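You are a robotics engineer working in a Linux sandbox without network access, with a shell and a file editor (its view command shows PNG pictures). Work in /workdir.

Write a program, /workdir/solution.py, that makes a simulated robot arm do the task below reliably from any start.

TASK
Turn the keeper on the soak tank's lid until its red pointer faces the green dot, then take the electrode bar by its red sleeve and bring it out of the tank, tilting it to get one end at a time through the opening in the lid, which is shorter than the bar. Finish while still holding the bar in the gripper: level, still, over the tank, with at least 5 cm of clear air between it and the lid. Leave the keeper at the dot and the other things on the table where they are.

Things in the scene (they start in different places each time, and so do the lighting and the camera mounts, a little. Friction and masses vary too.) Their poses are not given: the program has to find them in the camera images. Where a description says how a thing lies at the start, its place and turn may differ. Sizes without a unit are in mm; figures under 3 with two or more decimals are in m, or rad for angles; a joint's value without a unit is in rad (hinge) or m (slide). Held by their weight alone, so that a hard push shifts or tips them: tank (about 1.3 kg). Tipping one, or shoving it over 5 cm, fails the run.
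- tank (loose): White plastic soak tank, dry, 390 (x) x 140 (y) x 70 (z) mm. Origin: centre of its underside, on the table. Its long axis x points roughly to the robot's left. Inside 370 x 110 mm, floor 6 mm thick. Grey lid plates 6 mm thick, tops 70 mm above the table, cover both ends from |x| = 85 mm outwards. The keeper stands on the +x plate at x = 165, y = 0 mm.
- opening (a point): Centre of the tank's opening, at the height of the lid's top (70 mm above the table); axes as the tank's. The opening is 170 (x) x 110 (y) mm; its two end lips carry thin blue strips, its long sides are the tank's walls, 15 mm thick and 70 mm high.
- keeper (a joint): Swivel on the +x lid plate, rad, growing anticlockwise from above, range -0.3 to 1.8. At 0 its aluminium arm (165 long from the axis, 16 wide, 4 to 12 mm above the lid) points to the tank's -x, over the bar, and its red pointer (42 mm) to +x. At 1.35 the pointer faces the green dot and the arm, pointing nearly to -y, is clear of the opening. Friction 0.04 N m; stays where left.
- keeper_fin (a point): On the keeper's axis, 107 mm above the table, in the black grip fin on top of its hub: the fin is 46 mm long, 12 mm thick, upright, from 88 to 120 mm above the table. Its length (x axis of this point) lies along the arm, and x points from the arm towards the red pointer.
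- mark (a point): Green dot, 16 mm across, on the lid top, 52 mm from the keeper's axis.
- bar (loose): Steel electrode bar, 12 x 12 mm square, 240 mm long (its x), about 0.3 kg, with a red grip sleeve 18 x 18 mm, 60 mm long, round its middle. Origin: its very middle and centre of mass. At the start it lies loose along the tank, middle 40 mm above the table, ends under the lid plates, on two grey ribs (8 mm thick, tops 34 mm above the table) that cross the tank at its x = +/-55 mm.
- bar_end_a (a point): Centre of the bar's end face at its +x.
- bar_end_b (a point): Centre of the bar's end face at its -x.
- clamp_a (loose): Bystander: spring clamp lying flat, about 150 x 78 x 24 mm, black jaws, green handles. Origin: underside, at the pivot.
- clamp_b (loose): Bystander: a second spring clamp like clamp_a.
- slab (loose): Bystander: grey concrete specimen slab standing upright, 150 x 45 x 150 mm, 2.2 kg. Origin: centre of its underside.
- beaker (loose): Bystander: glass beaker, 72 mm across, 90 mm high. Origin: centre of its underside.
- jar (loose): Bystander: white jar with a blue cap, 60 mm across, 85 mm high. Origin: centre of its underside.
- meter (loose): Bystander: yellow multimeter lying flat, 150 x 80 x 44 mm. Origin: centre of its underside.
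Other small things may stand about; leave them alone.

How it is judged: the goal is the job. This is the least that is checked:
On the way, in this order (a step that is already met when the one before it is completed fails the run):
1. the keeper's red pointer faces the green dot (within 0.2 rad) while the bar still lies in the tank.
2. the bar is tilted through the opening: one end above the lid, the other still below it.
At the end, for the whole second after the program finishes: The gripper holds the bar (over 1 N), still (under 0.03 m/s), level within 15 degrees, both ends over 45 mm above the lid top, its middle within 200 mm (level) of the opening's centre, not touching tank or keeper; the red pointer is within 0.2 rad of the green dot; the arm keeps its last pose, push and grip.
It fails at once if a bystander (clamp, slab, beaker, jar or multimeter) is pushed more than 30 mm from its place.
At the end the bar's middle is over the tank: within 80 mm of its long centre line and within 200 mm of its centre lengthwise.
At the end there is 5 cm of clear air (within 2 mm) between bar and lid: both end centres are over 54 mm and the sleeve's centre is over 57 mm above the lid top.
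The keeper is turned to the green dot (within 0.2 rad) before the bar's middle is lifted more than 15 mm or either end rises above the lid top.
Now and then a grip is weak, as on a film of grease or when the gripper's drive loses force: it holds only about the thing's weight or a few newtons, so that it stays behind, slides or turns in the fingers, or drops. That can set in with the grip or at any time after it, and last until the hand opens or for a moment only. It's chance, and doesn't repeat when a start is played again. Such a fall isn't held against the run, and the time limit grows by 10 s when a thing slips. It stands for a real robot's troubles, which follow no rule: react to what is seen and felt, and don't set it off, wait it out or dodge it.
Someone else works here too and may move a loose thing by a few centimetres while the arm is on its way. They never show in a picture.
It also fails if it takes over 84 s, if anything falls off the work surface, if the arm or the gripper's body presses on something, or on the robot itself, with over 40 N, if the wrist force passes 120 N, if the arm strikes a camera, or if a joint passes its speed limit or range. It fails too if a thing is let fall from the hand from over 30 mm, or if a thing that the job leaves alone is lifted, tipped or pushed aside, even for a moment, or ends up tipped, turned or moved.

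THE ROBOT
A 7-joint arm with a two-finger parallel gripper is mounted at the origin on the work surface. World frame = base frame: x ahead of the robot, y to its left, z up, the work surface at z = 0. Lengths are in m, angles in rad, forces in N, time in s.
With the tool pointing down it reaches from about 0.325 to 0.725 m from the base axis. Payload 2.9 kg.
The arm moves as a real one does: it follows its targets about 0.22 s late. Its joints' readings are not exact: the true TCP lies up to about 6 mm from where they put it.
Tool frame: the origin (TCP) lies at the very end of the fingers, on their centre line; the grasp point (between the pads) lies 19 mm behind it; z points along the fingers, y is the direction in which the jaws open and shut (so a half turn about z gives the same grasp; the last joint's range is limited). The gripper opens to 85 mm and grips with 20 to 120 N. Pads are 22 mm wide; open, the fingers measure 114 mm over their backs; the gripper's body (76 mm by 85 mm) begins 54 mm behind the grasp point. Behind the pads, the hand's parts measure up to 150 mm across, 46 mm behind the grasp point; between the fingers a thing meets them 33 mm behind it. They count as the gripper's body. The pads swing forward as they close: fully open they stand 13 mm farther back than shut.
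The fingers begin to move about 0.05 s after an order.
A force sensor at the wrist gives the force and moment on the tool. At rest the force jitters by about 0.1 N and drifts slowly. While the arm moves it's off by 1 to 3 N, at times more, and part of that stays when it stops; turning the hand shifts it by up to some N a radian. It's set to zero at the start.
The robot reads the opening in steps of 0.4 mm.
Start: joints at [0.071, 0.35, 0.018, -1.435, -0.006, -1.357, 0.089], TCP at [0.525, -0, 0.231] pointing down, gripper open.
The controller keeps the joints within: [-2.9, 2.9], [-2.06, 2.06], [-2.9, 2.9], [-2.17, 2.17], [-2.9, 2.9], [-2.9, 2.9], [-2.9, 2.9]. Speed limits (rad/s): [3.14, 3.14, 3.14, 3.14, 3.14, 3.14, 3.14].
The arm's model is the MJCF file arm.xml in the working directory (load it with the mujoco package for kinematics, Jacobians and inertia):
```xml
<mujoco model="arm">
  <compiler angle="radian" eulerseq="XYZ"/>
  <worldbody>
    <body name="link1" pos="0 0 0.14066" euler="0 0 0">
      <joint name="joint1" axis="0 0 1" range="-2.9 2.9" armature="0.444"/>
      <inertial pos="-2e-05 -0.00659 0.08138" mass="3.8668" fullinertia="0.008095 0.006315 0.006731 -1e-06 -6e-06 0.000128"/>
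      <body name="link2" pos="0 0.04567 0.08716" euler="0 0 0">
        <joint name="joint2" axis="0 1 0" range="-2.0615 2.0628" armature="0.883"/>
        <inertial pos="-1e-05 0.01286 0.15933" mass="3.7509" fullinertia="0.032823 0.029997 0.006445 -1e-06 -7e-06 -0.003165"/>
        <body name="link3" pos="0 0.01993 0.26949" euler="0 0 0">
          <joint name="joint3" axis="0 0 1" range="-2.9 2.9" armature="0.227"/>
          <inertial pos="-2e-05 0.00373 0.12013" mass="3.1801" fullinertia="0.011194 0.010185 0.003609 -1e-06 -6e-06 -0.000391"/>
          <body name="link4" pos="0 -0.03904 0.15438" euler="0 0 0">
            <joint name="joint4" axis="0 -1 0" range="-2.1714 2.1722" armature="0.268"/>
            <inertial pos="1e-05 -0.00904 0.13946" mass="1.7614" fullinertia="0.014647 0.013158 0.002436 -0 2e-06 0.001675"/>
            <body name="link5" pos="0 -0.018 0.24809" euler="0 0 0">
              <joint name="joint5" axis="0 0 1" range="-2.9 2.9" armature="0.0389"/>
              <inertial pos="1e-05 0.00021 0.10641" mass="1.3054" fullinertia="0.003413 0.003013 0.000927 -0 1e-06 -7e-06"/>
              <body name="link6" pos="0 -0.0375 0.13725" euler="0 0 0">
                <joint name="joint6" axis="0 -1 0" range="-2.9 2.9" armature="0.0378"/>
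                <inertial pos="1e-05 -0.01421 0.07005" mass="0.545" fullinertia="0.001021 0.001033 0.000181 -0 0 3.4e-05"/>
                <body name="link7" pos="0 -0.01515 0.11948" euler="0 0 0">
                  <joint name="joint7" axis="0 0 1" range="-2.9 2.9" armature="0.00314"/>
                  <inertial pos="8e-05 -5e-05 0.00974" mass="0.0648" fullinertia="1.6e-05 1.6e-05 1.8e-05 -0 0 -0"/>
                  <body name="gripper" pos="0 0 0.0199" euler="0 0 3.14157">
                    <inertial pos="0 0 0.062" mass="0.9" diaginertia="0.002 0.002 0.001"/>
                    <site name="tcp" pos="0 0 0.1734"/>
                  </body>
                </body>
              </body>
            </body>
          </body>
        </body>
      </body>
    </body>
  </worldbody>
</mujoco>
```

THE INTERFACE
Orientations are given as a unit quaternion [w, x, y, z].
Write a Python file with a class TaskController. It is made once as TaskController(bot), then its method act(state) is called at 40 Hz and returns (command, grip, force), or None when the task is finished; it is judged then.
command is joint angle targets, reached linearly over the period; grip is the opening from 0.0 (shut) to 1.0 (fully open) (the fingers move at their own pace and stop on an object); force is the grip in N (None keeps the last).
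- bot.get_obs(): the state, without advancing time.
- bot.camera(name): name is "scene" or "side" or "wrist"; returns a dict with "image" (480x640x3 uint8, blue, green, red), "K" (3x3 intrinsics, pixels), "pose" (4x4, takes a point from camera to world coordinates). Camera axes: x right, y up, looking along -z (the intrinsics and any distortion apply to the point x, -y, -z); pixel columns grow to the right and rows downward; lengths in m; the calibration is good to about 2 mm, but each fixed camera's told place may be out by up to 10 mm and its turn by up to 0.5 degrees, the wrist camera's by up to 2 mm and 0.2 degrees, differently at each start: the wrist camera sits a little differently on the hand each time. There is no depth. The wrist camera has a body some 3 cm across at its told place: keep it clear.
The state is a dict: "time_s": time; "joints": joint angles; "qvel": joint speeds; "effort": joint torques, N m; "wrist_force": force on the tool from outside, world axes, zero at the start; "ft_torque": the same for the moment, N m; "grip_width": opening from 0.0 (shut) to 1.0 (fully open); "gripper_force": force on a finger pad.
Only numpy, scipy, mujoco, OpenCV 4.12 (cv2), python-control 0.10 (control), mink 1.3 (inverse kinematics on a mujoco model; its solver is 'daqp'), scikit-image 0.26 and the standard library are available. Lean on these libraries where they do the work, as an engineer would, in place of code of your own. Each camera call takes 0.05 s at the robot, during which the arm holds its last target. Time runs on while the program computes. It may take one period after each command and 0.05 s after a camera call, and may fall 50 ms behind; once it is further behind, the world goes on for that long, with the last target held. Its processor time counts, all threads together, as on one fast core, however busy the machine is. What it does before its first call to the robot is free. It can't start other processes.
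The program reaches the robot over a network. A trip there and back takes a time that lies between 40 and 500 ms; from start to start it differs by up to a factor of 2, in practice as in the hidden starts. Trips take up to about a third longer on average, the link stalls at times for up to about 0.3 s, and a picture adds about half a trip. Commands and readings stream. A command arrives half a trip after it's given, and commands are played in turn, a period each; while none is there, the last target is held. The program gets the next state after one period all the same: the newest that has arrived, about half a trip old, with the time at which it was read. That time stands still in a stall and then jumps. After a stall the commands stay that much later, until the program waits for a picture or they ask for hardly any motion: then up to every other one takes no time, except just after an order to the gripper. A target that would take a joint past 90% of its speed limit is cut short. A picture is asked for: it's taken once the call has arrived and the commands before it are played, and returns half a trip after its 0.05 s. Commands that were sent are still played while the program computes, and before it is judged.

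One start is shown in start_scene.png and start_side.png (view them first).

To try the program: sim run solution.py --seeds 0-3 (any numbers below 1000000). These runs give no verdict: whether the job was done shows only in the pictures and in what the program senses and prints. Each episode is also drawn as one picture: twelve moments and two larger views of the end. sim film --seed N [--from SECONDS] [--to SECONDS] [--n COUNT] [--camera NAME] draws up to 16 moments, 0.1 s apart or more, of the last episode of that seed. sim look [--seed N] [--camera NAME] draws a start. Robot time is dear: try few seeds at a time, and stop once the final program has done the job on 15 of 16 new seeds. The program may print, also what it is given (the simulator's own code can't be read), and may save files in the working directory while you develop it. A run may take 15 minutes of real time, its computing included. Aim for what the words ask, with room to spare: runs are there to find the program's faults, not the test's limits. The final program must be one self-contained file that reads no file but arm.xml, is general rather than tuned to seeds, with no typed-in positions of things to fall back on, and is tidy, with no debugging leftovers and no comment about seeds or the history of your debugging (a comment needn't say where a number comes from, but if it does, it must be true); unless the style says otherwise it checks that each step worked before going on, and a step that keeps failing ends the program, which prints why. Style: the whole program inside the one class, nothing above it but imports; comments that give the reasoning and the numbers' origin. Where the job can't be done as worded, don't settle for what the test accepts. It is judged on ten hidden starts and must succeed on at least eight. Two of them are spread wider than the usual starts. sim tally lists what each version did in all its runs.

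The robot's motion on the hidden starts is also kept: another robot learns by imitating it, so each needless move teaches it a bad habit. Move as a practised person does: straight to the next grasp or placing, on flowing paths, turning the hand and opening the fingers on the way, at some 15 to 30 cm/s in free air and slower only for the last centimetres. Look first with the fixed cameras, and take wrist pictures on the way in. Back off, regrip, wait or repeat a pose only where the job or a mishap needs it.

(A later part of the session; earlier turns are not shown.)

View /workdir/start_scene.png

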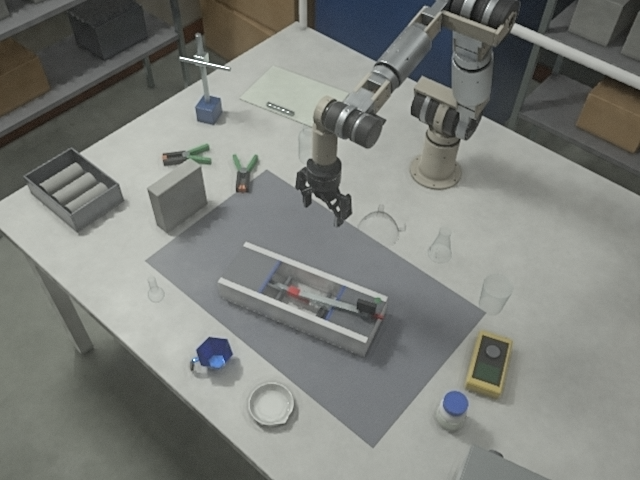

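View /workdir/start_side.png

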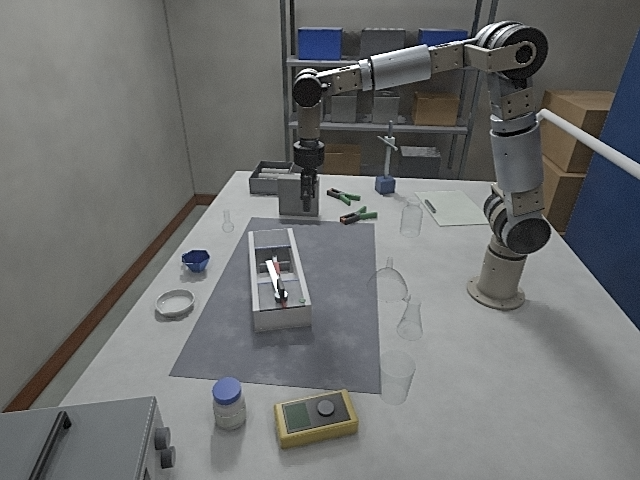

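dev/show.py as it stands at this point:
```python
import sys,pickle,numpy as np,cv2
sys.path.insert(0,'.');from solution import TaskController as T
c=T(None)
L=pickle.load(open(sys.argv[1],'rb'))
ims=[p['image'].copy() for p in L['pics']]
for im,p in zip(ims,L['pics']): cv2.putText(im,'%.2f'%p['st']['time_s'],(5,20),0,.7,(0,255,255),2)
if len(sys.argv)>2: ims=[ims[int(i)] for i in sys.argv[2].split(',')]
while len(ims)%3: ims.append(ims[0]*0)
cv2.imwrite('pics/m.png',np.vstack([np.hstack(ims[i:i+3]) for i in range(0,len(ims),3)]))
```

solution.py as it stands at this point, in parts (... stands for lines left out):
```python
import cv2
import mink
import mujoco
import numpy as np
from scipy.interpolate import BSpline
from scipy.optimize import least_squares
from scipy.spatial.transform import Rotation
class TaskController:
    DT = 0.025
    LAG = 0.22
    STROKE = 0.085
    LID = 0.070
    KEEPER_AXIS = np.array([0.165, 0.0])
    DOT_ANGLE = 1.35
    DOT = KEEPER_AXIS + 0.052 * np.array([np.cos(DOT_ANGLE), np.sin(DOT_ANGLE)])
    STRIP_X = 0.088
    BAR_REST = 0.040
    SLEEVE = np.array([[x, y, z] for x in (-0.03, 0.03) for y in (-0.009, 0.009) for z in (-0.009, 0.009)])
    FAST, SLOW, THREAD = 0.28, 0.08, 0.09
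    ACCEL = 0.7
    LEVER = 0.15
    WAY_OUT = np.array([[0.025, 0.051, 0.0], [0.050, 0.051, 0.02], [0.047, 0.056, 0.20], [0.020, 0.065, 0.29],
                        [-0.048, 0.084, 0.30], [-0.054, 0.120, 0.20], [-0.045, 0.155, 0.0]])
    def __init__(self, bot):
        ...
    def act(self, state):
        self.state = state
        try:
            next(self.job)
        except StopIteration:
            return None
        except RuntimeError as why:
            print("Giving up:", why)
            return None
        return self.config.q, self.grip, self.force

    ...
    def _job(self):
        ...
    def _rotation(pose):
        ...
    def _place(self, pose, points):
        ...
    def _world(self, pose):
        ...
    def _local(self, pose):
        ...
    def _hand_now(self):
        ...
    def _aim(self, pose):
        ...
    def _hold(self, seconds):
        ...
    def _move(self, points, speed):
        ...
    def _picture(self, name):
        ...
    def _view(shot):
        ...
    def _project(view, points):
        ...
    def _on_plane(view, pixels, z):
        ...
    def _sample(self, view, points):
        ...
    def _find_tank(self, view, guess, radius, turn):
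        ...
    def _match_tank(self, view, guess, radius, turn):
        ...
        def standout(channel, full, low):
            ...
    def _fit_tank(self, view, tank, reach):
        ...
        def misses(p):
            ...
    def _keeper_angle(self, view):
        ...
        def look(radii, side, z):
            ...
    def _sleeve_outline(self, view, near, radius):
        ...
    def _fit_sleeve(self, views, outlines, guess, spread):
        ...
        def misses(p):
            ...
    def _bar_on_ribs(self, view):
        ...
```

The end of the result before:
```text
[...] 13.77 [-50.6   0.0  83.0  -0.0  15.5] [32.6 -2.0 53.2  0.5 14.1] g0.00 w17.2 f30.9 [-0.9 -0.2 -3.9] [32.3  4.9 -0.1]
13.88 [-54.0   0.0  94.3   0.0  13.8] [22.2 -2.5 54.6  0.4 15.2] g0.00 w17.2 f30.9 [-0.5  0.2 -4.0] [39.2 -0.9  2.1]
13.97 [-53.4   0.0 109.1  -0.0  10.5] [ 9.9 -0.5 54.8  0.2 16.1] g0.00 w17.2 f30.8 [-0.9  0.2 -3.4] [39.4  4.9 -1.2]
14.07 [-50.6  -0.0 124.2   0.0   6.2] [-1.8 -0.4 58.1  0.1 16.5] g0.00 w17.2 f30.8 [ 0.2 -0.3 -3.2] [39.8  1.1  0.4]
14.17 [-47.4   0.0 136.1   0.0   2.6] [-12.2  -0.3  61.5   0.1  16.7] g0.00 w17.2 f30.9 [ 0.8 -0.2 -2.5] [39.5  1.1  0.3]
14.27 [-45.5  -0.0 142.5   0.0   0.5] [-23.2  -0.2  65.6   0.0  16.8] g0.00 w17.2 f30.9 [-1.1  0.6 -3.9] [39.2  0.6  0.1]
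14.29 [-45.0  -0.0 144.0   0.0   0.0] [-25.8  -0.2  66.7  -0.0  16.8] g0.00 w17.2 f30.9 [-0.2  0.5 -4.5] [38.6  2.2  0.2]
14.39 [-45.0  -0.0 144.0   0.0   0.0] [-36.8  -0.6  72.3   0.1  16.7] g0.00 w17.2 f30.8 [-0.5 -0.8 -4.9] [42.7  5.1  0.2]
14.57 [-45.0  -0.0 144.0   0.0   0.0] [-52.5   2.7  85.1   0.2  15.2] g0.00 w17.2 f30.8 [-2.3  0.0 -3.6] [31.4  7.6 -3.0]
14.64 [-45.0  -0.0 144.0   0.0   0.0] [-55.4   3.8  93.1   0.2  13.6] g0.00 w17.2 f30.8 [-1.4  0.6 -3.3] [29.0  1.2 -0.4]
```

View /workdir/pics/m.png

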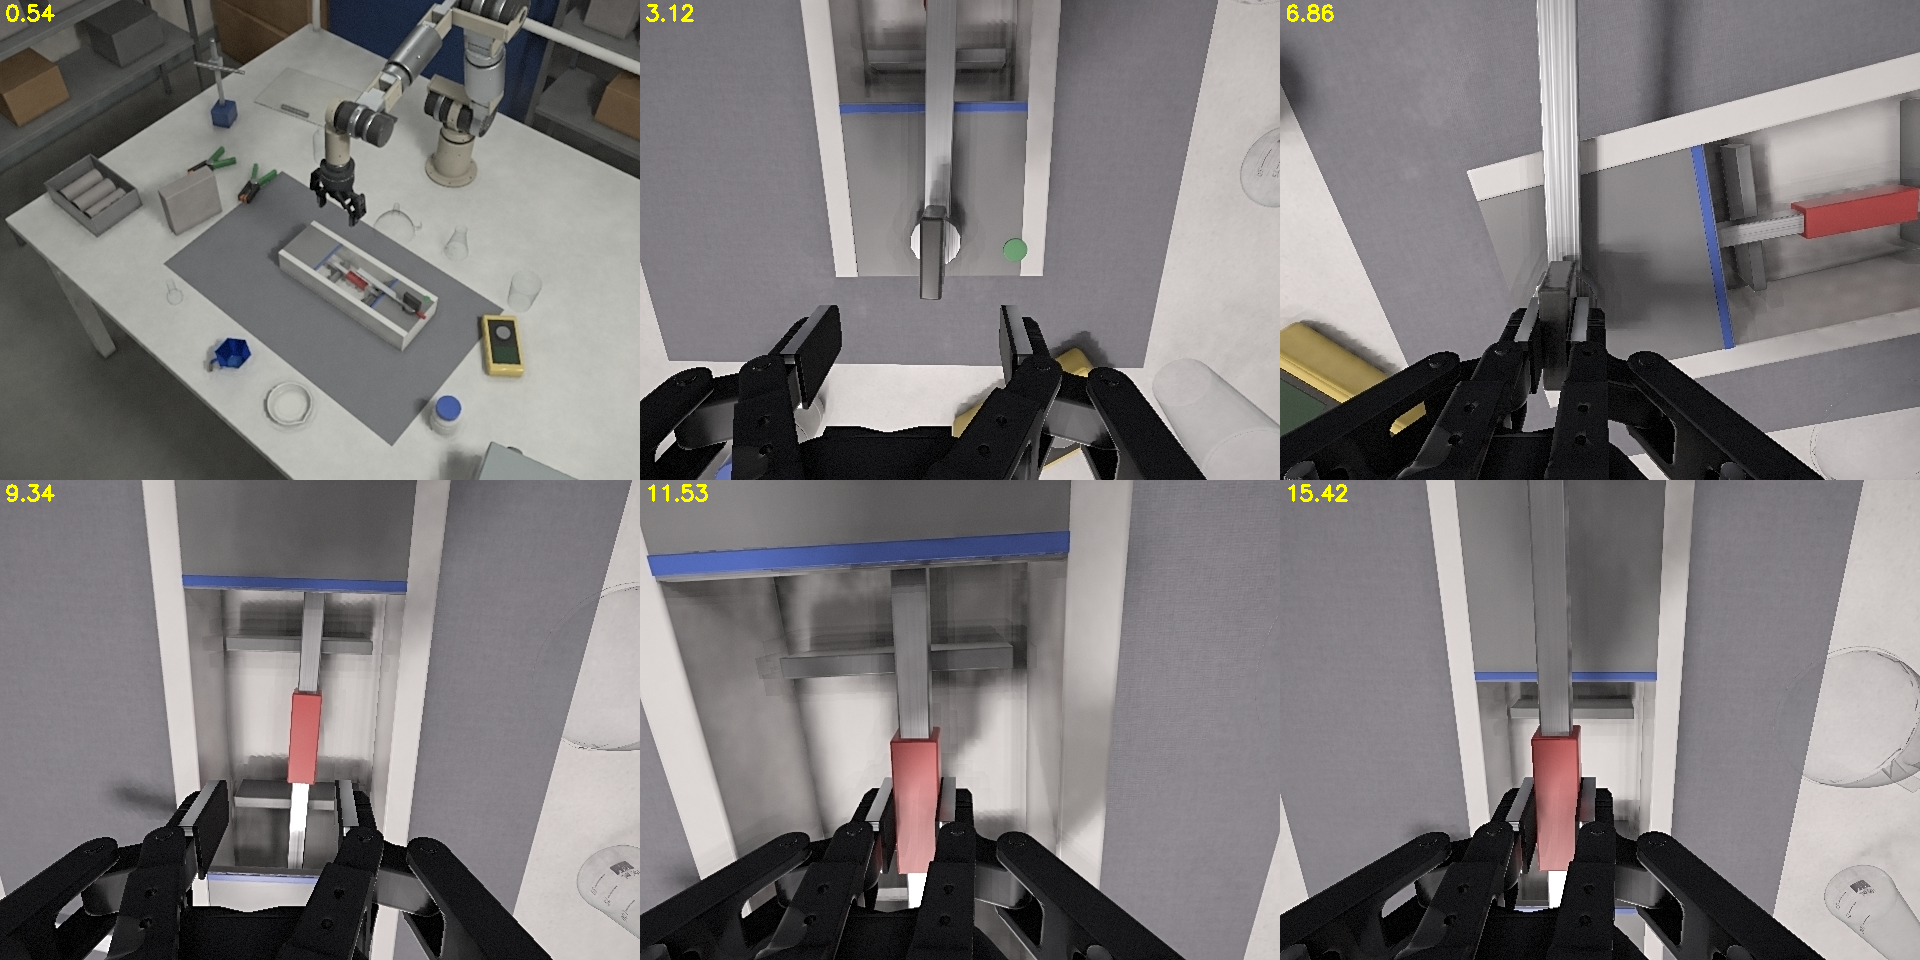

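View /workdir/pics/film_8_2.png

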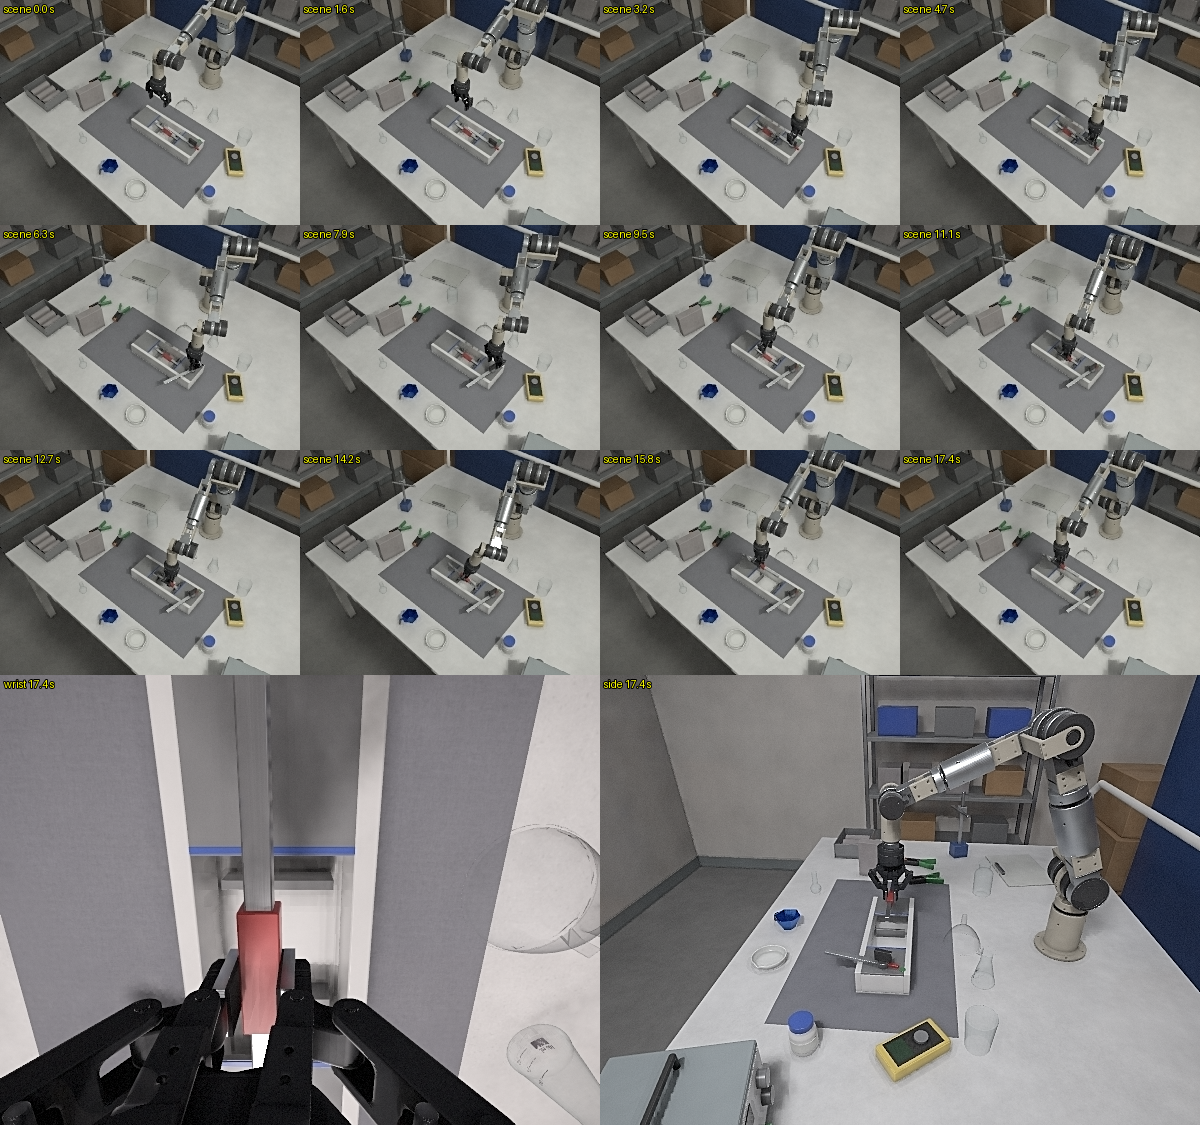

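```bash
cd /workdir; cat > solution.py <<'E'
import cv2
import mink
import mujoco
import numpy as np
from scipy.interpolate import BSpline
from scipy.optimize import least_squares
from scipy.spatial.transform import Rotation


class TaskController:
    """Turns the keeper to the dot, then threads the bar out of the tank.

    A pose is [x, y, z, yaw, pitch] (m, rad); positive pitch raises the -x end. The hand's pose is that of
    its TCP, with the fingers along -z, the jaws along y and the wrist camera on the -x side. Poses are in
    the world frame unless called local, which means in the tank's frame.

    The job is a generator that yields once a control period. The joint readings put the hand up to 6 mm
    wrong, but they put the wrist camera equally wrong, so each grasp is aimed from a close wrist picture.
    """

    DT = 0.025
    LAG = 0.22
    STROKE = 0.085

    # Geometry from the task description, in the tank's frame.
    LID, LIP, WALL = 0.070, 0.085, 0.055
    KEEPER_AXIS = np.array([0.165, 0.0])
    DOT_ANGLE = 1.35
    DOT = KEEPER_AXIS + 0.052 * np.array([np.cos(DOT_ANGLE), np.sin(DOT_ANGLE)])
    BAR_ON_RIBS, BAR_ON_LID, BAR_HALF = 0.040, 0.076, 0.120
    SLEEVE = np.array([[x, y, z] for x in (-0.03, 0.03) for y in (-0.009, 0.009) for z in (-0.009, 0.009)])
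    # Boxes (low corner, high corner) that the fingertips must miss: table, floor, lid plates, ribs.
    SOLIDS = np.array([[[-9, -9, -1], [9, 9, 0]], [[-0.195, -0.07, 0], [0.195, 0.07, 0.006]],
                       [[-0.195, -0.07, 0], [-0.085, 0.07, 0.07]], [[0.085, -0.07, 0], [0.195, 0.07, 0.07]],
                       [[-0.059, -0.055, 0], [-0.051, 0.055, 0.034]], [[0.051, -0.055, 0], [0.059, 0.055, 0.034]]])
    # Measured in wrist pictures: the blue strips are 6 mm wide and start at the lips.
    STRIP_X, STRIP_HALF = 0.088, 0.003

    # Spline control points of the bar's way out: local x, z, pitch, and speed. The bar slides under the
    # keeper's plate until its -x end is in the opening (x > 35 mm), raises that end, is drawn out along
    # itself away from the keeper, and is levelled with 68 mm of air under the sleeve. Worked out on the
    # tank's section, this keeps bar and fingers about 6 mm or more from ribs, floor and lid.
    WAY_OUT = np.array([[0.025, 0.050, 0.00, 0.08], [0.050, 0.051, 0.02, 0.06], [0.047, 0.056, 0.20, 0.07],
                        [0.020, 0.065, 0.29, 0.11], [-0.048, 0.084, 0.30, 0.11], [-0.054, 0.122, 0.20, 0.18],
                        [-0.025, 0.147, 0.00, 0.18]])

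    FAST, NEAR = 0.28, 0.12  # m/s in free air and on the last centimetres
    ACCEL = 0.7  # m/s^2
    LEVER = 0.15  # m of path that a radian of turn counts for, so the hand turns at under 1.9 rad/s
    GRIP_FORCE = 30.0  # ten times the bar's weight, yet a snagged bar slips before the wrist is overloaded
    BUMP = 10.0  # N; well over the 1 to 3 N that the force sensor is off by in motion
    DARK = 130  # B + G + R below this is taken for the black fingers or fin, which hide what is behind
    TRIES = 5

    def __init__(self, bot):
        self.bot = bot
        cv2.setNumThreads(1)
        model = mujoco.MjModel.from_xml_path("arm.xml")
        model.jnt_range[:] += [0.06, -0.06]
        self.config = mink.Configuration(model)
        self.reading = mink.Configuration(model)
        self.hand_task = mink.FrameTask("tcp", "site", position_cost=1.0, orientation_cost=0.3)
        # Holding joint 3 uses up the spare freedom, so that the elbow does not wander.
        self.elbow_task = mink.PostureTask(model, cost=[0, 0, 0.01, 0, 0, 0, 0])
        self.limits = [mink.ConfigurationLimit(model)]
        self.state = None
        self.pose = None  # the hand's commanded pose
        self.opening = self.STROKE  # the commanded opening, m
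        self.tank = None  # the tank's pose as last seen
        self.held = None  # the bar's pose in the hand's frame
        self.job = self._job()

    def act(self, state):
        self.state = state
        try:
            next(self.job)
        except StopIteration:
            return None
        except RuntimeError as why:
            print("Giving up:", why)
            return None
        return self.config.q, self.opening / self.STROKE, self.GRIP_FORCE

    # ------------------------------------------------------------------ the job

    def _job(self):
        self.config.update(np.array(self.state["joints"]))
        self.elbow_task.set_target_from_configuration(self.config)
        self.pose = self._hand_now()
        yield from self._turn_keeper(self._keeper_angle(self._survey()))
        bar = yield from self._go_to_bar()
        for _ in range(self.TRIES):
            if (yield from self._grasp_bar(bar)) and (yield from self._bring_out()):
                print("Done: the bar is out, level and firmly held.")
                return
            yield from self._let_go()
            bar = yield from self._find_bar_again()
        raise RuntimeError("the bar could not be held and brought out")

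    def _survey(self):
        """Finds the tank anywhere in reach, pointing roughly left; returns the view that showed it."""
        for name in ("scene", "side", "wrist"):
            view = self._picture(name)
            if self._locate_tank(view, np.array([0.525, 0, 0, np.pi / 2, 0]), 0.26, 0.9):
                return view
        raise RuntimeError("no camera shows the tank")

    def _turn_keeper(self, angle):
        def over_fin(z, turn):
            return self._world([*self.KEEPER_AXIS, z, turn, 0])

        # The fin spans z = 88 to 120 mm: the fingertips look from 15 mm above it and grip 9 mm above the hub.
        look, grip = 0.135, 0.097
        self.opening = 0.065
        yield from self._move([over_fin(0.185, angle), over_fin(look, angle)], self.FAST)
        view = yield from self._look()
        for _ in range(self.TRIES):
            angle = self._keeper_angle(view)
            way_in = [over_fin(min(self._local(self.pose)[2], look), angle), over_fin(grip, angle)]
            turned = False
            if (yield from self._move(way_in, self.NEAR, self._bump_alarm())):
                yield from self._hold(0.1)
                if (yield from self._close_on_fin()):
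                    # The jaws line the fin up with the hand, so the hand's yaw is the keeper's angle.
                    turned = yield from self._move([over_fin(grip, self.DOT_ANGLE)], 0.2, self._bump_alarm())
                    yield from self._hold(self.LAG + 0.1)
            self.opening = 0.047
            yield from self._hold(0.1)
            if not turned:
                yield from self._move([over_fin(look, self._local(self.pose)[3])], self.NEAR)
            # This picture is taken while the fingers open. Half of the allowed 0.2 rad is accepted.
            view = yield from self._look(0)
            if abs(self._keeper_angle(view) - self.DOT_ANGLE) < 0.1:
                return
            print("The keeper is not at the dot yet; gripping it again.")
        raise RuntimeError("the keeper would not turn to the dot")

    def _close_on_fin(self):
        self.opening = 0.0
        for _ in range(round(2.0 / self.DT)):
            yield
            if self._width() < 0.016 and self.state["gripper_force"] > 0.5:
                return self._width() > 0.008
        return False

    def _go_to_bar(self):
        """Rises off the fin, swings over the opening and returns the bar's pose."""
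        here = self._local(self.pose)
        yield from self._move([self._world([*here[:2], 0.155, here[3], 0]), self._world([0.02, 0, 0.165, 0.1, 0]),
                               self._world([0, 0, 0.10, 0, 0])], self.FAST)
        view = yield from self._look()
        bar = self._guess_bar(view, self.BAR_ON_RIBS, 0.08)
        if bar is not None:
            # The untouched bar lies level on the ribs, which fixes its height and pitch.
            bar, miss = self._fit_sleeve([view], bar, [0.05, 0.05, 1e-5, 1, 1e-4])
            print('   bar', self._local(bar), miss)  # DEV
            if miss < 1.5:
                return bar
        return (yield from self._find_bar_again())

    def _grasp_bar(self, bar):
        """Closes on the sleeve and lifts the bar off its supports; tells whether it came along."""
        hand, self.opening = self._plan_grasp(bar)
        self.held = self._relative(hand, bar)
        # Lined up before the fingertips pass the lid's top, then straight in along the fingers.
        height = max(0.03, self.tank[2] + self.LID + 0.01 - hand[2])
        way_in = [self._compose(hand, [0, 0, height, 0, 0]), self._compose(hand, [0, 0, 0.02, 0, 0]), hand]
        if not (yield from self._move(way_in, [0.2, 0.2, self.NEAR, 0.08], self._bump_alarm())):
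            print("The fingers met something on the way to the sleeve.")
            return False
        yield from self._hold(self.LAG)
        closing_time = 0.15 + (self.opening - 0.018) / 0.15  # the fingers were timed at about 0.15 m/s
        self.opening = 0.0
        yield from self._hold(closing_time)
        yield from self._move([hand + [0, 0, 0.010, 0, 0]], 0.06)
        return (yield from self._grip_is_sound())

    def _bring_out(self):
        """Carries the bar out. An alarm stops the hand, and a picture then shows if the bar has slipped."""
        for _ in range(3):
            way, speeds = self._way_out(self._local(self._compose(self.pose, self.held)))
            arrived = yield from self._move([self._hand_for(bar) for bar in way], speeds, self._carry_alarm())
            if not (yield from self._grip_is_sound()):
                return False
            if arrived:
                return True
        return False

    def _grip_is_sound(self):
        """Checks, by picture and by the fingers' readings, that the bar still sits where it was put."""
        view = yield from self._look(self.LAG)
        expected, seen = self.held, None
        if self._width() > 0.008:
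            hand = view["hand"]
            # The jaws fix the bar's y and yaw; it can only slide and pitch between them.
            bar, miss = self._fit_sleeve([view], self._compose(hand, expected), [0.01, 0.01, 0.01, 0.05, 0.1])
            seen = self._relative(hand, bar)
            print('   held', seen - expected, miss, self._width(), self.state['gripper_force'], self.state['wrist_force'])  # DEV
        self.held = seen
        if seen is None:
            print("The bar is not in the hand.")
            return False
        shift = np.abs(seen - expected)
        if self._grip_is_slack() or shift[0] > 0.005 or shift[2] > 0.004 or shift[4] > 0.08:
            print("The grip is weak or the bar has slipped; setting it down for a new grip.")
            return False
        self.held = expected
        return True

    def _let_go(self):
        """Sets the bar down if it is still in the fingers, then opens them."""
        if self.held is not None and self.opening == 0 and self._width() > 0.008:
            way = self._way_down(self._local(self._compose(self.pose, self.held)))
            yield from self._move([self._hand_for(bar) for bar in way], 0.08, self._bump_alarm())
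            yield from self._hold(self.LAG)
        self.held = None
        self.opening = max(self.opening, 0.036)
        yield from self._hold(0.25)

    def _find_bar_again(self):
        """Finds a bar that may lie at any height and slope, from two wrist pictures taken 5 cm apart."""
        for _ in range(3):
            here = self._local(self.pose)
            rise = [self._compose(self.pose, [0, 0, 0.14 - here[2], 0, 0])] if here[2] < 0.13 else []
            yield from self._move(rise + [self._world([0, 0.035, 0.17, 0, 0])], self.FAST)
            views = [(yield from self._look())]
            bar = self._guess_bar(views[0], 0.055, 0.2)
            if bar is None:
                bar = self._guess_bar(self._picture("scene"), 0.02, 0.4)
                if bar is None:
                    continue
                yield from self._move([np.r_[bar[:2], 0.19, bar[3], 0]], self.FAST)
                views = [(yield from self._look())]
                bar = self._guess_bar(views[0], 0.02, 0.4)
                if bar is None:
                    continue
            bar, _ = self._fit_sleeve(views, bar, [0.05, 0.05, 0.02, 1, 0.2])
            self.opening = 0.047
            yield from self._move([self._compose(np.r_[bar[:2], 0.135, bar[3], 0], [0, -0.015, 0, 0, 0])], self.FAST)
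            views.append((yield from self._look()))
            bar, miss = self._fit_sleeve(views, bar, [0.05, 0.05, 0.05, 1, 1])
            print('   bar again', self._local(bar), miss)  # DEV
            if miss < 2:
                return bar
        raise RuntimeError("the bar's sleeve cannot be found")

    # ------------------------------------------------------------------ planning

    def _plan_grasp(self, bar):
        """Returns the hand's pose and opening for the grasp nearest the sleeve's middle that has room."""
        local = self._local(bar)
        # The pads are 22 mm wide; at 11 mm below the bar's axis they cover the sleeve's whole height.
        tips = np.array([[x, y, z] for x in np.linspace(-0.011, 0.011, 5) for y in (-0.03, 0.03) for z in (0, 0.02)])
        best, best_cost = None, np.inf
        for along in np.linspace(-0.02, 0.02, 11):
            for depth in (0.011, 0.008, 0.005):
                offset = np.array([along, 0, -depth, 0, 0])
                points = self._place(self._compose(local, offset), tips)[:, None]
                gaps = np.maximum(self.SOLIDS[:, 0] - points, points - self.SOLIDS[:, 1]).max(-1)
                cost = abs(along) - 2 * depth + 20 * max(0, 0.004 - gaps.min())
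                if cost < best_cost:
                    best, best_cost = offset, cost
        # Near a wall the fingers open less: 23 mm is kept for a finger's thickness and a gap.
        room = self.WALL - abs(local[1]) - 0.023 if abs(local[1]) < self.WALL else np.inf
        return self._compose(bar, best), float(np.clip(2 * room, 0.028, 0.047))

    def _bar_stage(self, bar):
        """Whether a local bar pose is "inside" the tank, "threaded" over the -x lip, or "free"."""
        ends = self._place(bar, np.array([[-self.BAR_HALF, 0, 0], [self.BAR_HALF, 0, 0]]))
        if ends[:, 2].min() > self.LID or abs(bar[1]) > 0.07 or abs(bar[0]) > 0.195:
            return "free"
        return "threaded" if ends[0, 2] > self.LID and ends[0, 0] < -self.LIP else "inside"

    def _way_out(self, bar):
        """The part of WAY_OUT that is still ahead of a local bar pose, as local poses and speeds."""
        way, stage = self.WAY_OUT, self._bar_stage(bar)
        if stage == "inside":
            way = way[0 if bar[0] < 0.02 else 1 if bar[4] < 0.1 else 2:]
        elif stage == "threaded":
            way = np.vstack([way[3:5][way[3:5, 0] < bar[0]], way[5:]])
        else:
            way = way[-1:]
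        poses, speeds = [[x, 0, z, 0, pitch] for x, z, pitch, _ in way], list(way[:, 3])
        if stage == "free":
            poses, speeds = [[*bar[:2], max(bar[2], way[0, 1]), bar[3], 0]] * 2 + poses, speeds * 3
        return poses, speeds[:1] + speeds

    def _way_down(self, bar):
        """Local poses that lead to the nearest place where the bar rests by itself."""
        stage = self._bar_stage(bar)
        if stage == "inside":
            x = min(bar[0], 0.015)
            return [[bar[0], bar[1], min(bar[2], 0.05), bar[3], 0], [x, 0, min(bar[2], 0.05), 0, 0],
                    [x, 0, self.BAR_ON_RIBS + 0.001, 0, 0]]
        if stage == "threaded":
            # It leans from the lip (-85, 70 mm) to the far rib's corner (59, 34 mm): a slope of 1 in 4.
            x = np.clip(bar[0], -0.04, 0.02)
            return [[x, 0, self.LID + 0.007 - (x + self.LIP) / 4, 0, np.arctan(1 / 4)]]
        if abs(bar[1]) > 0.07:
            return []
        return [[-0.005, 0, max(bar[2] - 0.02, self.BAR_ON_LID + 0.01), 0, 0], [-0.005, 0, self.BAR_ON_LID + 0.001, 0, 0]]

    def _hand_for(self, bar):
        """The hand's pose that puts the held bar at a local pose."""
        return self._compose(self._world(bar), self._relative(self.held, np.zeros(5)))

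    # ------------------------------------------------------------------ touch

    def _width(self):
        return self.state["grip_width"] * self.STROKE

    def _grip_is_slack(self):
        """True if the fingers are inside the sleeve's 18 mm or have lost most of their force."""
        return self._width() < 0.015 or self.state["gripper_force"] < 0.4 * self.GRIP_FORCE

    def _bump_alarm(self):
        start = np.array(self.state["wrist_force"])
        return lambda: np.linalg.norm(self.state["wrist_force"] - start) > self.BUMP

    def _carry_alarm(self):
        """Goes off on a bump, a slack grip, or when most of the bar's 3 N is gone for 0.3 s."""
        bumped, start, lifts = self._bump_alarm(), self.state["wrist_force"][2], []

        def alarm():
            lifts.append(self.state["wrist_force"][2] - start)
            return bumped() or self._grip_is_slack() or (len(lifts) > 12 and np.median(lifts[-12:]) > 2.2)

        return alarm

    # ------------------------------------------------------------------ poses

    @staticmethod
    def _rotation(pose):
        return Rotation.from_euler("ZY", pose[3:5]).as_matrix()

    def _place(self, pose, points):
        return points @ self._rotation(pose).T + pose[:3]

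    def _compose(self, frame, pose):
        """A pose given in a frame, seen from outside. Adding the angles is exact for a level frame or a
        pose without yaw; in every use here one of the two holds, or nearly so."""
        pose = np.asarray(pose, float)
        return np.r_[self._place(frame, pose[:3]), frame[3:] + pose[3:]]

    def _relative(self, frame, pose):
        """The inverse of _compose."""
        return np.r_[(pose[:3] - frame[:3]) @ self._rotation(frame), pose[3:] - frame[3:]]

    def _world(self, local):
        return self._compose(self.tank, local)

    def _local(self, pose):
        return self._relative(self.tank, pose)

    def _hand_now(self):
        self.reading.update(np.array(self.state["joints"]))
        frame = self.reading.get_transform_frame_to_world("tcp", "site")
        x = -frame.rotation().as_matrix()[:, 0]
        return np.r_[frame.translation(), np.arctan2(x[1], x[0]) % (2 * np.pi), -np.arcsin(x[2])]

    # ------------------------------------------------------------------ motion

    def _aim(self, pose):
        turn = mink.SO3.from_matrix(self._rotation(pose) * [-1, 1, -1])
        self.hand_task.set_target(mink.SE3.from_rotation_and_translation(turn, pose[:3]))
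        for _ in range(2):
            step = mink.solve_ik(self.config, [self.hand_task, self.elbow_task], 1.0, "daqp", 1e-5, limits=self.limits)
            self.config.integrate_inplace(step, 1.0)
        if np.linalg.norm(self.hand_task.compute_error(self.config)[:3]) > 0.01:
            raise RuntimeError("the arm cannot reach its target")
        self.pose = pose

    def _hold(self, seconds):
        for _ in range(round(seconds / self.DT)):
            yield

    def _move(self, points, speeds, alarm=None):
        """Runs along the spline that has the present pose and `points` for its control points.

        `speeds` is one speed limit, or one for each control point. Returns False if `alarm` went off.
        """
        points = np.vstack([self.pose, *points])
        if len(points) == 1:
            return True
        points = np.c_[points, np.broadcast_to(speeds, len(points))]
        degree = min(2, len(points) - 1)
        knots = np.r_[[0] * degree, np.linspace(0, 1, len(points) - degree + 1), [1] * degree]
        path = BSpline(knots, points, degree)(np.linspace(0, 1, 300))
        steps = np.diff(path[:, :5] * [1, 1, 1, self.LEVER, self.LEVER], axis=0)
        ds = np.linalg.norm(steps, axis=1) + 1e-9
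        bend = np.linalg.norm(np.diff(steps / ds[:, None], axis=0), axis=1) / ds[1:] + 1e-9
        # The squared speed is capped by the limit and by the bends, and may change by 2 * ACCEL a metre.
        cap = np.r_[0, np.minimum(path[1:-1, 5] ** 2, self.ACCEL / bend), 0]
        ramp = 2 * self.ACCEL * np.r_[0, np.cumsum(ds)]
        speeding_up = np.minimum.accumulate(cap - ramp) + ramp
        slowing_down = np.minimum.accumulate((cap + ramp)[::-1])[::-1] - ramp
        speed = np.sqrt(np.clip(np.minimum(speeding_up, slowing_down), 1e-8, None))
        times = np.r_[0, np.cumsum(2 * ds / (speed[1:] + speed[:-1]))]
        for t in np.linspace(0, times[-1], int(times[-1] / self.DT) + 2)[1:]:
            self._aim(np.array([np.interp(t, times, column) for column in path.T[:5]]))
            yield
            if alarm and alarm():
                print('   ALARM', self.state['time_s'], self.state['wrist_force'], self._width(), self.state['gripper_force'], self._local(self._hand_now()))  # DEV
                # The targets are over half a second ahead of what is felt: go back to where it was felt.
                yield from self._move([self._hand_now()], self.FAST)
                return False
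        return True

    # ------------------------------------------------------------------ pictures

    def _look(self, settle=0.1):
        """Takes a wrist picture and updates the tank's pose from it, as someone may have moved the tank."""
        yield from self._hold(settle)
        view = self._picture("wrist")
        self._locate_tank(view, self.tank, 0.07, 0.3)
        return view

    def _picture(self, name):
        shot = self.bot.camera(name)
        self.state = self.bot.get_obs()
        pose = np.asarray(shot["pose"])
        if name == "wrist" and not hasattr(self, "mount"):
            pass
        return {"image": shot["image"].astype(np.float32), "eye": pose[:3, 3], "close": name == "wrist",
                "hand": self._hand_from_camera(pose),
                "P": np.asarray(shot["K"]) @ np.diag([1.0, -1, -1]) @ np.linalg.inv(pose)[:3]}

    def _hand_from_camera(self, camera):
        """The hand's pose at the moment of a wrist picture. The mount is the told camera pose in the hand's
        frame, measured with the arm at rest: 78 mm aside, 142 mm back, tipped 17.7 degrees inwards."""
        x = camera[:3, :3] @ [-0.0003, -0.9524, -0.3048]
        hand = np.r_[0, 0, 0, np.arctan2(x[1], x[0]) % (2 * np.pi), -np.arcsin(np.clip(x[2], -1, 1))]
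        hand[:3] = camera[:3, 3] - self._place(hand, np.array([-0.0781, 0.0182, 0.1425]))
        return hand

    @staticmethod
    def _project(view, points):
        p = points @ view["P"][:, :3].T + view["P"][:, 3]
        return p[..., :2] / np.maximum(p[..., 2:], 1e-3)

    @staticmethod
    def _on_plane(view, pixels, z):
        rays = np.c_[pixels, np.ones(len(pixels))] @ np.linalg.inv(view["P"][:, :3]).T
        return view["eye"] + rays * (z - view["eye"][2]) / rays[:, 2:]

    def _sample(self, view, points):
        """Blue, green and red at a 2-D array of world points, and where those are really in view."""
        pixels = self._project(view, points).astype(np.float32)
        b, g, r = cv2.split(cv2.remap(view["image"], pixels, None, cv2.INTER_LINEAR, borderMode=cv2.BORDER_REPLICATE))
        height, width = view["image"].shape[:2]
        return b, g, r, ((pixels >= 1) & (pixels <= [width - 2, height - 2])).all(-1) & (b + g + r > self.DARK)

    def _locate_tank(self, view, guess, radius, turn):
        """Looks for the tank within a radius and a turn of a guess; keeps the result if it fits well."""
        tank = self._match_tank(view, guess, radius, turn)
        for reach in (0.007, 0.003):
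            tank, good = self._fit_tank(view, tank, reach)
        print('   tank', tank, good)  # DEV
        if good:
            self.tank = tank
        return good

    def _match_tank(self, view, guess, radius, turn):
        """Slides and turns a pattern of blue strips, green dot and white wall tops over the lid's plane."""
        cell = 0.003
        n, pad = int(radius / cell), int(0.22 / cell)
        axis = np.arange(-n - pad, n + pad + 1) * cell
        xs, ys = np.meshgrid(guess[0] + axis, guess[1] + axis, indexing="ij")
        b, g, r, seen = self._sample(view, np.dstack([xs, ys, np.full_like(xs, guess[2] + self.LID)]))
        coverage = cv2.blur(seen.astype(np.float32), (11, 11)) + 1e-6

        def standout(channel, full, low):
            # Only the contrast with the surroundings counts, since the lighting varies.
            around = cv2.blur(channel * seen, (11, 11)) / coverage
            return np.clip((channel - around) / full, low, 1) * seen

        blue, green = standout(b - (g + r) / 2, 12, 0), standout(g - (b + r) / 2, 15, 0)
        light = standout(np.log(b + g + r + 1), 0.15, -1)
        marks = [(green, 6.0, *self.DOT)]
        for side in (-1, 1):
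            marks += [(blue, 1.5, side * self.STRIP_X, y) for y in np.linspace(-0.048, 0.048, 7)]
            marks += [(light, 1.0, x, side * 0.0625) for x in np.linspace(-0.188, 0.188, 10)]
            marks += [(light, -0.7, x, side * 0.048) for x in (-0.18, -0.145, -0.11, 0.11, 0.145)]
            marks += [(light, -0.7, x, side * 0.0625) for x in (-0.203, 0.203)]
        spots = np.array([[x, y, 0] for _, _, x, y in marks])
        best, best_score = guess, -np.inf
        for yaw in guess[3] + np.linspace(-turn, turn, 2 * int(turn / 0.035) + 1):
            cells = np.rint(self._place(np.array([0, 0, 0, yaw, 0]), spots) / cell).astype(int) + pad
            score = np.zeros((2 * n + 1, 2 * n + 1), np.float32)
            for (channel, gain, _, _), (i, j, _) in zip(marks, cells):
                score += gain * channel[i:i + 2 * n + 1, j:j + 2 * n + 1]
            i, j = np.unravel_index(score.argmax(), score.shape)
            if score[i, j] > best_score:
                best, best_score = guess + [(i - n) * cell, (j - n) * cell, 0, yaw - guess[3], 0], score[i, j]
        return best

    def _fit_tank(self, view, tank, reach):
        """Fits the tank's pose to the edges found within `reach` of where they should be."""
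        white, blue, green = range(3)
        edges = []  # x, y, outward normal, colour
        for side in (-1, 1):
            for x in np.linspace(-0.188, 0.188, 40):
                edges += [(x, side * 0.070, 0, side, white), (x, side * self.WALL, 0, -side, white)]
            for end in (-1, 1):
                edges += [(end * 0.195, side * y, end, 0, white) for y in (0.059, 0.0625, 0.066)]
                edges += [(end * self.STRIP_X + side * self.STRIP_HALF, y, side, 0, blue)
                          for y in np.linspace(-0.05, 0.05, 14)]
        for a in np.linspace(0, 2 * np.pi, 12, endpoint=False):
            out = np.array([np.cos(a), np.sin(a)])
            edges.append((*(self.DOT + 0.008 * out), *out, green))
        spots, normals, colours = np.hsplit(np.array(edges), [2, 4])
        offsets = np.linspace(-reach, reach, 29)
        lines = spots[:, None] + normals[:, None] * offsets[:, None]
        lines = self._place(tank, np.dstack([lines, np.full(lines.shape[:2], self.LID)]))
        b, g, r, seen = self._sample(view, lines)
        level = np.select([colours == white, colours == blue], [(b + g + r) / 3, b - (g + r) / 2], g - (b + r) / 2)
        drop = cv2.GaussianBlur(-np.gradient(level, offsets * 1000, axis=1), (7, 1), 1.5)
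        peak, seen = drop.argmax(1), seen.all(1)
        found = seen & (drop.max(1) > 2) & (peak > 0) & (peak < len(offsets) - 1)
        if found.sum() < 30:
            return tank, False
        pixels, spots, normals = self._project(view, lines[found, peak[found]]), spots[found], normals[found]
        # From close by, the pattern's size gives the height, and with it the error of the arm's readings.
        # A fixed camera is too far off for that, so there the height is pinned.
        anchor = [0.02, 0.02, 0.2 if view["close"] else 50]

        def misses_mm(p):
            points = (self._on_plane(view, pixels, p[2] + self.LID) - p[:3]) @ self._rotation(np.r_[p, 0])
            return 1000 * np.r_[((points[:, :2] - spots) * normals).sum(1), (p[:3] - tank[:3]) * anchor]

        fit = least_squares(misses_mm, tank[:4], loss="cauchy", f_scale=0.5, x_scale=[1, 1, 1, 7], max_nfev=15)
        agree = np.abs(fit.fun[:-3]) < 1.5
        # The long walls alone do not fix the place along the tank, so some cross edges must agree too.
        return np.r_[fit.x, 0], agree.sum() > 0.55 * seen.sum() and (agree & (normals[:, 0] != 0)).sum() >= 10

    def _keeper_angle(self, view):
        """The angle at which the picture best shows the bright arm's two edges and the red pointer."""
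        angles = np.arange(-0.4, 1.9, 0.01)
        along = np.c_[np.cos(angles), np.sin(angles)][:, None]
        across = along[..., ::-1] * [-1, 1]

        def sample(radii, aside):
            xy = self.KEEPER_AXIS + along * radii[:, None] + across * aside
            return self._sample(view, self._place(self.tank, np.dstack([xy, np.full(xy.shape[:2], self.LID + 0.012)])))

        b, g, r, seen = sample(np.linspace(0.026, 0.040, 8), 0)
        score = 0.5 * (np.clip((r - np.maximum(b, g)) / 40, 0, 1) * seen).mean(1)
        radii = -np.linspace(0.035, 0.160, 40)
        for side in (-1, 1):
            *inner, inner_seen = sample(radii, side * 0.006)
            *outer, outer_seen = sample(radii, side * 0.010)
            score += (np.clip((sum(inner) - sum(outer)) / 60, -0.3, 1) * (inner_seen & outer_seen)).mean(1)
        print('   keeper', angles[score.argmax()], score.max(), score[abs(angles - angles[score.argmax()]) > 0.15].max())  # DEV
        return angles[score.argmax()]

    def _sleeve_outline(self, view, near, radius):
        """The hull, in pixels, of the largest red patch near a point, the keeper's pointer excepted."""
        b, g, r = cv2.split(view["image"])
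        red = r - np.maximum(b, g)
        # Glare turns the sleeve pink, so the threshold is low; the second test shuts out orange and yellow.
        mask = (red > 0.1 * r + 8) & (g - b < 0.5 * red)
        _, labels, stats, centres = cv2.connectedComponentsWithStats(mask.astype(np.uint8))
        pointer = self._world([*(self.KEEPER_AXIS + 0.6 * (self.DOT - self.KEEPER_AXIS)), self.LID + 0.01, 0, 0])[:3]
        centres = np.nan_to_num(centres)
        area = stats[:, cv2.CC_STAT_AREA] * (np.linalg.norm(self._on_plane(view, centres, near[2]) - near, axis=1) < radius)
        area *= np.linalg.norm(self._on_plane(view, centres, pointer[2]) - pointer, axis=1) > 0.02
        area[0] = 0
        if area.max() < (300 if view["close"] else 30):
            return None
        # The blurred edge lies where the redness has fallen to half of its level nearby.
        rows, columns = np.nonzero((labels == area.argmax()) & (red > 0.5 * cv2.dilate(red, np.ones((5, 5)))))
        return cv2.convexHull(np.c_[columns, rows].astype(np.float32))[:, 0]

    def _guess_bar(self, view, height, radius):
        """A rough pose for a level bar at a given height, within a radius of the tank's middle, or None."""
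        middle = self._world([0, 0, height, 0, 0])
        outline = self._sleeve_outline(view, middle[:3], radius)
        if outline is None:
            return None
        box = cv2.boxPoints(cv2.minAreaRect((1000 * self._on_plane(view, outline, middle[2])[:, :2]).astype(np.float32)))
        length = max(box[1] - box[0], box[2] - box[1], key=np.linalg.norm)
        # Of the two ways to hold the bar, this takes the one that keeps the last joint within its range.
        lowest = min(self.tank[3] - 0.5, 1.0)
        return np.r_[box.mean(0) / 1000, middle[2], lowest + (np.arctan2(length[1], length[0]) - lowest) % np.pi, 0]

    def _fit_sleeve(self, views, guess, freedom):
        """Fits the bar's pose so that the sleeve reaches as far as its outline does in every direction.

        Straying `freedom` from the guess costs as much as one pixel. Returns the pose and the rms miss
        in pixels, which is infinite if a view does not show the sleeve.
        """
        turns = np.linspace(0, 2 * np.pi, 48, endpoint=False)
        directions = np.array([np.cos(turns), np.sin(turns)])
        sightings = []
        for view in views:
            outline = self._sleeve_outline(view, guess[:3], 0.06)
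            if outline is None:
                return guess, np.inf
            reach = outline @ directions
            beyond = (outline[reach.argmax(0)] + 4 * directions.T).astype(np.float32)
            hidden = cv2.remap(view["image"], beyond[None], None, cv2.INTER_NEAREST)[0].sum(1) < self.DARK
            sightings.append((view, reach.max(0) + 0.3, hidden))

        def misses(pose):
            corners, parts = self._place(pose, self.SLEEVE), []
            for view, reach, hidden in sightings:
                excess = (self._project(view, corners) @ directions).max(0) - reach
                # Behind a finger or the picture's border the sleeve may go on unseen.
                parts.append(np.where(hidden, np.minimum(excess, 0), excess))
            return np.concatenate(parts + [(pose - guess) / freedom])

        fit = least_squares(misses, guess, loss="soft_l1", x_scale=[1, 1, 1, 30, 30], max_nfev=30)
        return fit.x, np.sqrt(np.mean(fit.fun[:-5] ** 2))
E
cat > dev/off2.py <<'E'
import sys,pickle,glob,time,numpy as np,cv2
sys.path.insert(0,'.');from solution import TaskController as T
np.set_printoptions(precision=4, suppress=True)
class B:
    def camera(s,n): return s.p
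    def get_obs(s): return s.p['st']
b=B();c=T(b);ims=[]
def draw(v,bar):
    im=cv2.resize(v['image'].astype(np.uint8),None,fx=3,fy=3,interpolation=cv2.INTER_CUBIC)
    p=(c._project(v,c._place(bar,c.SLEEVE))*3+1).astype(np.int32);cv2.polylines(im,[cv2.convexHull(p)],True,(0,255,0),1)
    o=(c._sleeve_outline(v,bar[:3],.06)*3+1).astype(np.int32);cv2.polylines(im,[o],True,(255,255,0),1)
    ims.append(im[570:1270,660:1060])
for f in sorted(glob.glob('data/r_*'))[:2]:
    P=pickle.load(open(f,'rb'))['pics']
    b.p=P[3];v=c._picture('wrist');c.tank=P[3]['tank'];c._locate_tank(v,c.tank,.07,.3)
    g=c._guess_bar(v,.04,.08);bar,m=c._fit_sleeve([v],g,[.05,.05,1e-5,1,1e-4]);print(c._local(bar),m);draw(v,bar)
    bar,m=c._fit_sleeve([v],g,[.05,.05,.05,1,1]);print(c._local(bar),m)
    for k in(4,5):
        b.p=P[k];v=c._picture('wrist');c._locate_tank(v,c.tank,.07,.3);h=v['hand'];t=time.time()
        bar,m=c._fit_sleeve([v],c._compose(h,[0,0,.011,0,0]),[.01,.01,.01,.05,.1]);print('held',c._relative(h,bar),m,time.time()-t);draw(v,bar)
cv2.imwrite('pics/m.png',np.vstack([np.hstack(ims[:3]),np.hstack(ims[3:])]))
E
python dev/off2.py
```

View /workdir/pics/m.png

```text
   tank [ 0.6449  0.0953 -0.0043  1.6617  0.    ] True
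[-0.0023 -0.0017  0.04   -0.0093  0.    ] 1.9302270012551017
[ 0.0007 -0.0024  0.0295 -0.0038 -0.0931] 0.5276114733050363
   tank [ 0.6449  0.0946 -0.005   1.6626  0.    ] True
held [ 0.0005 -0.0019  0.0028  0.0099 -0.1074] 1.7823842488612025 0.03345990180969238
   tank [ 0.6448  0.0953 -0.0049  1.6619  0.    ] True
held [ 0.0003 -0.0007  0.0029  0.0042 -0.0895] 1.8946737318291376 0.043764352798461914
   tank [ 0.5232  0.0634 -0.0044  1.5925  0.    ] True
[ 0.0021  0.0046  0.04   -0.0482  0.    ] 1.5267513439182816
[ 0.0043  0.0044  0.0319 -0.0512 -0.1295] 0.5365832618078599
   tank [ 0.5232  0.063  -0.005   1.5952  0.    ] True
held [ 0.0014 -0.0005  0.003   0.0103 -0.1227] 1.6392260776059497 0.030443191528320312
   tank [ 0.5233  0.0638 -0.0044  1.5938  0.    ] True
held [ 0.0002  0.001   0.0036  0.0078 -0.0896] 1.4310597738443473 0.032790184020996094
```

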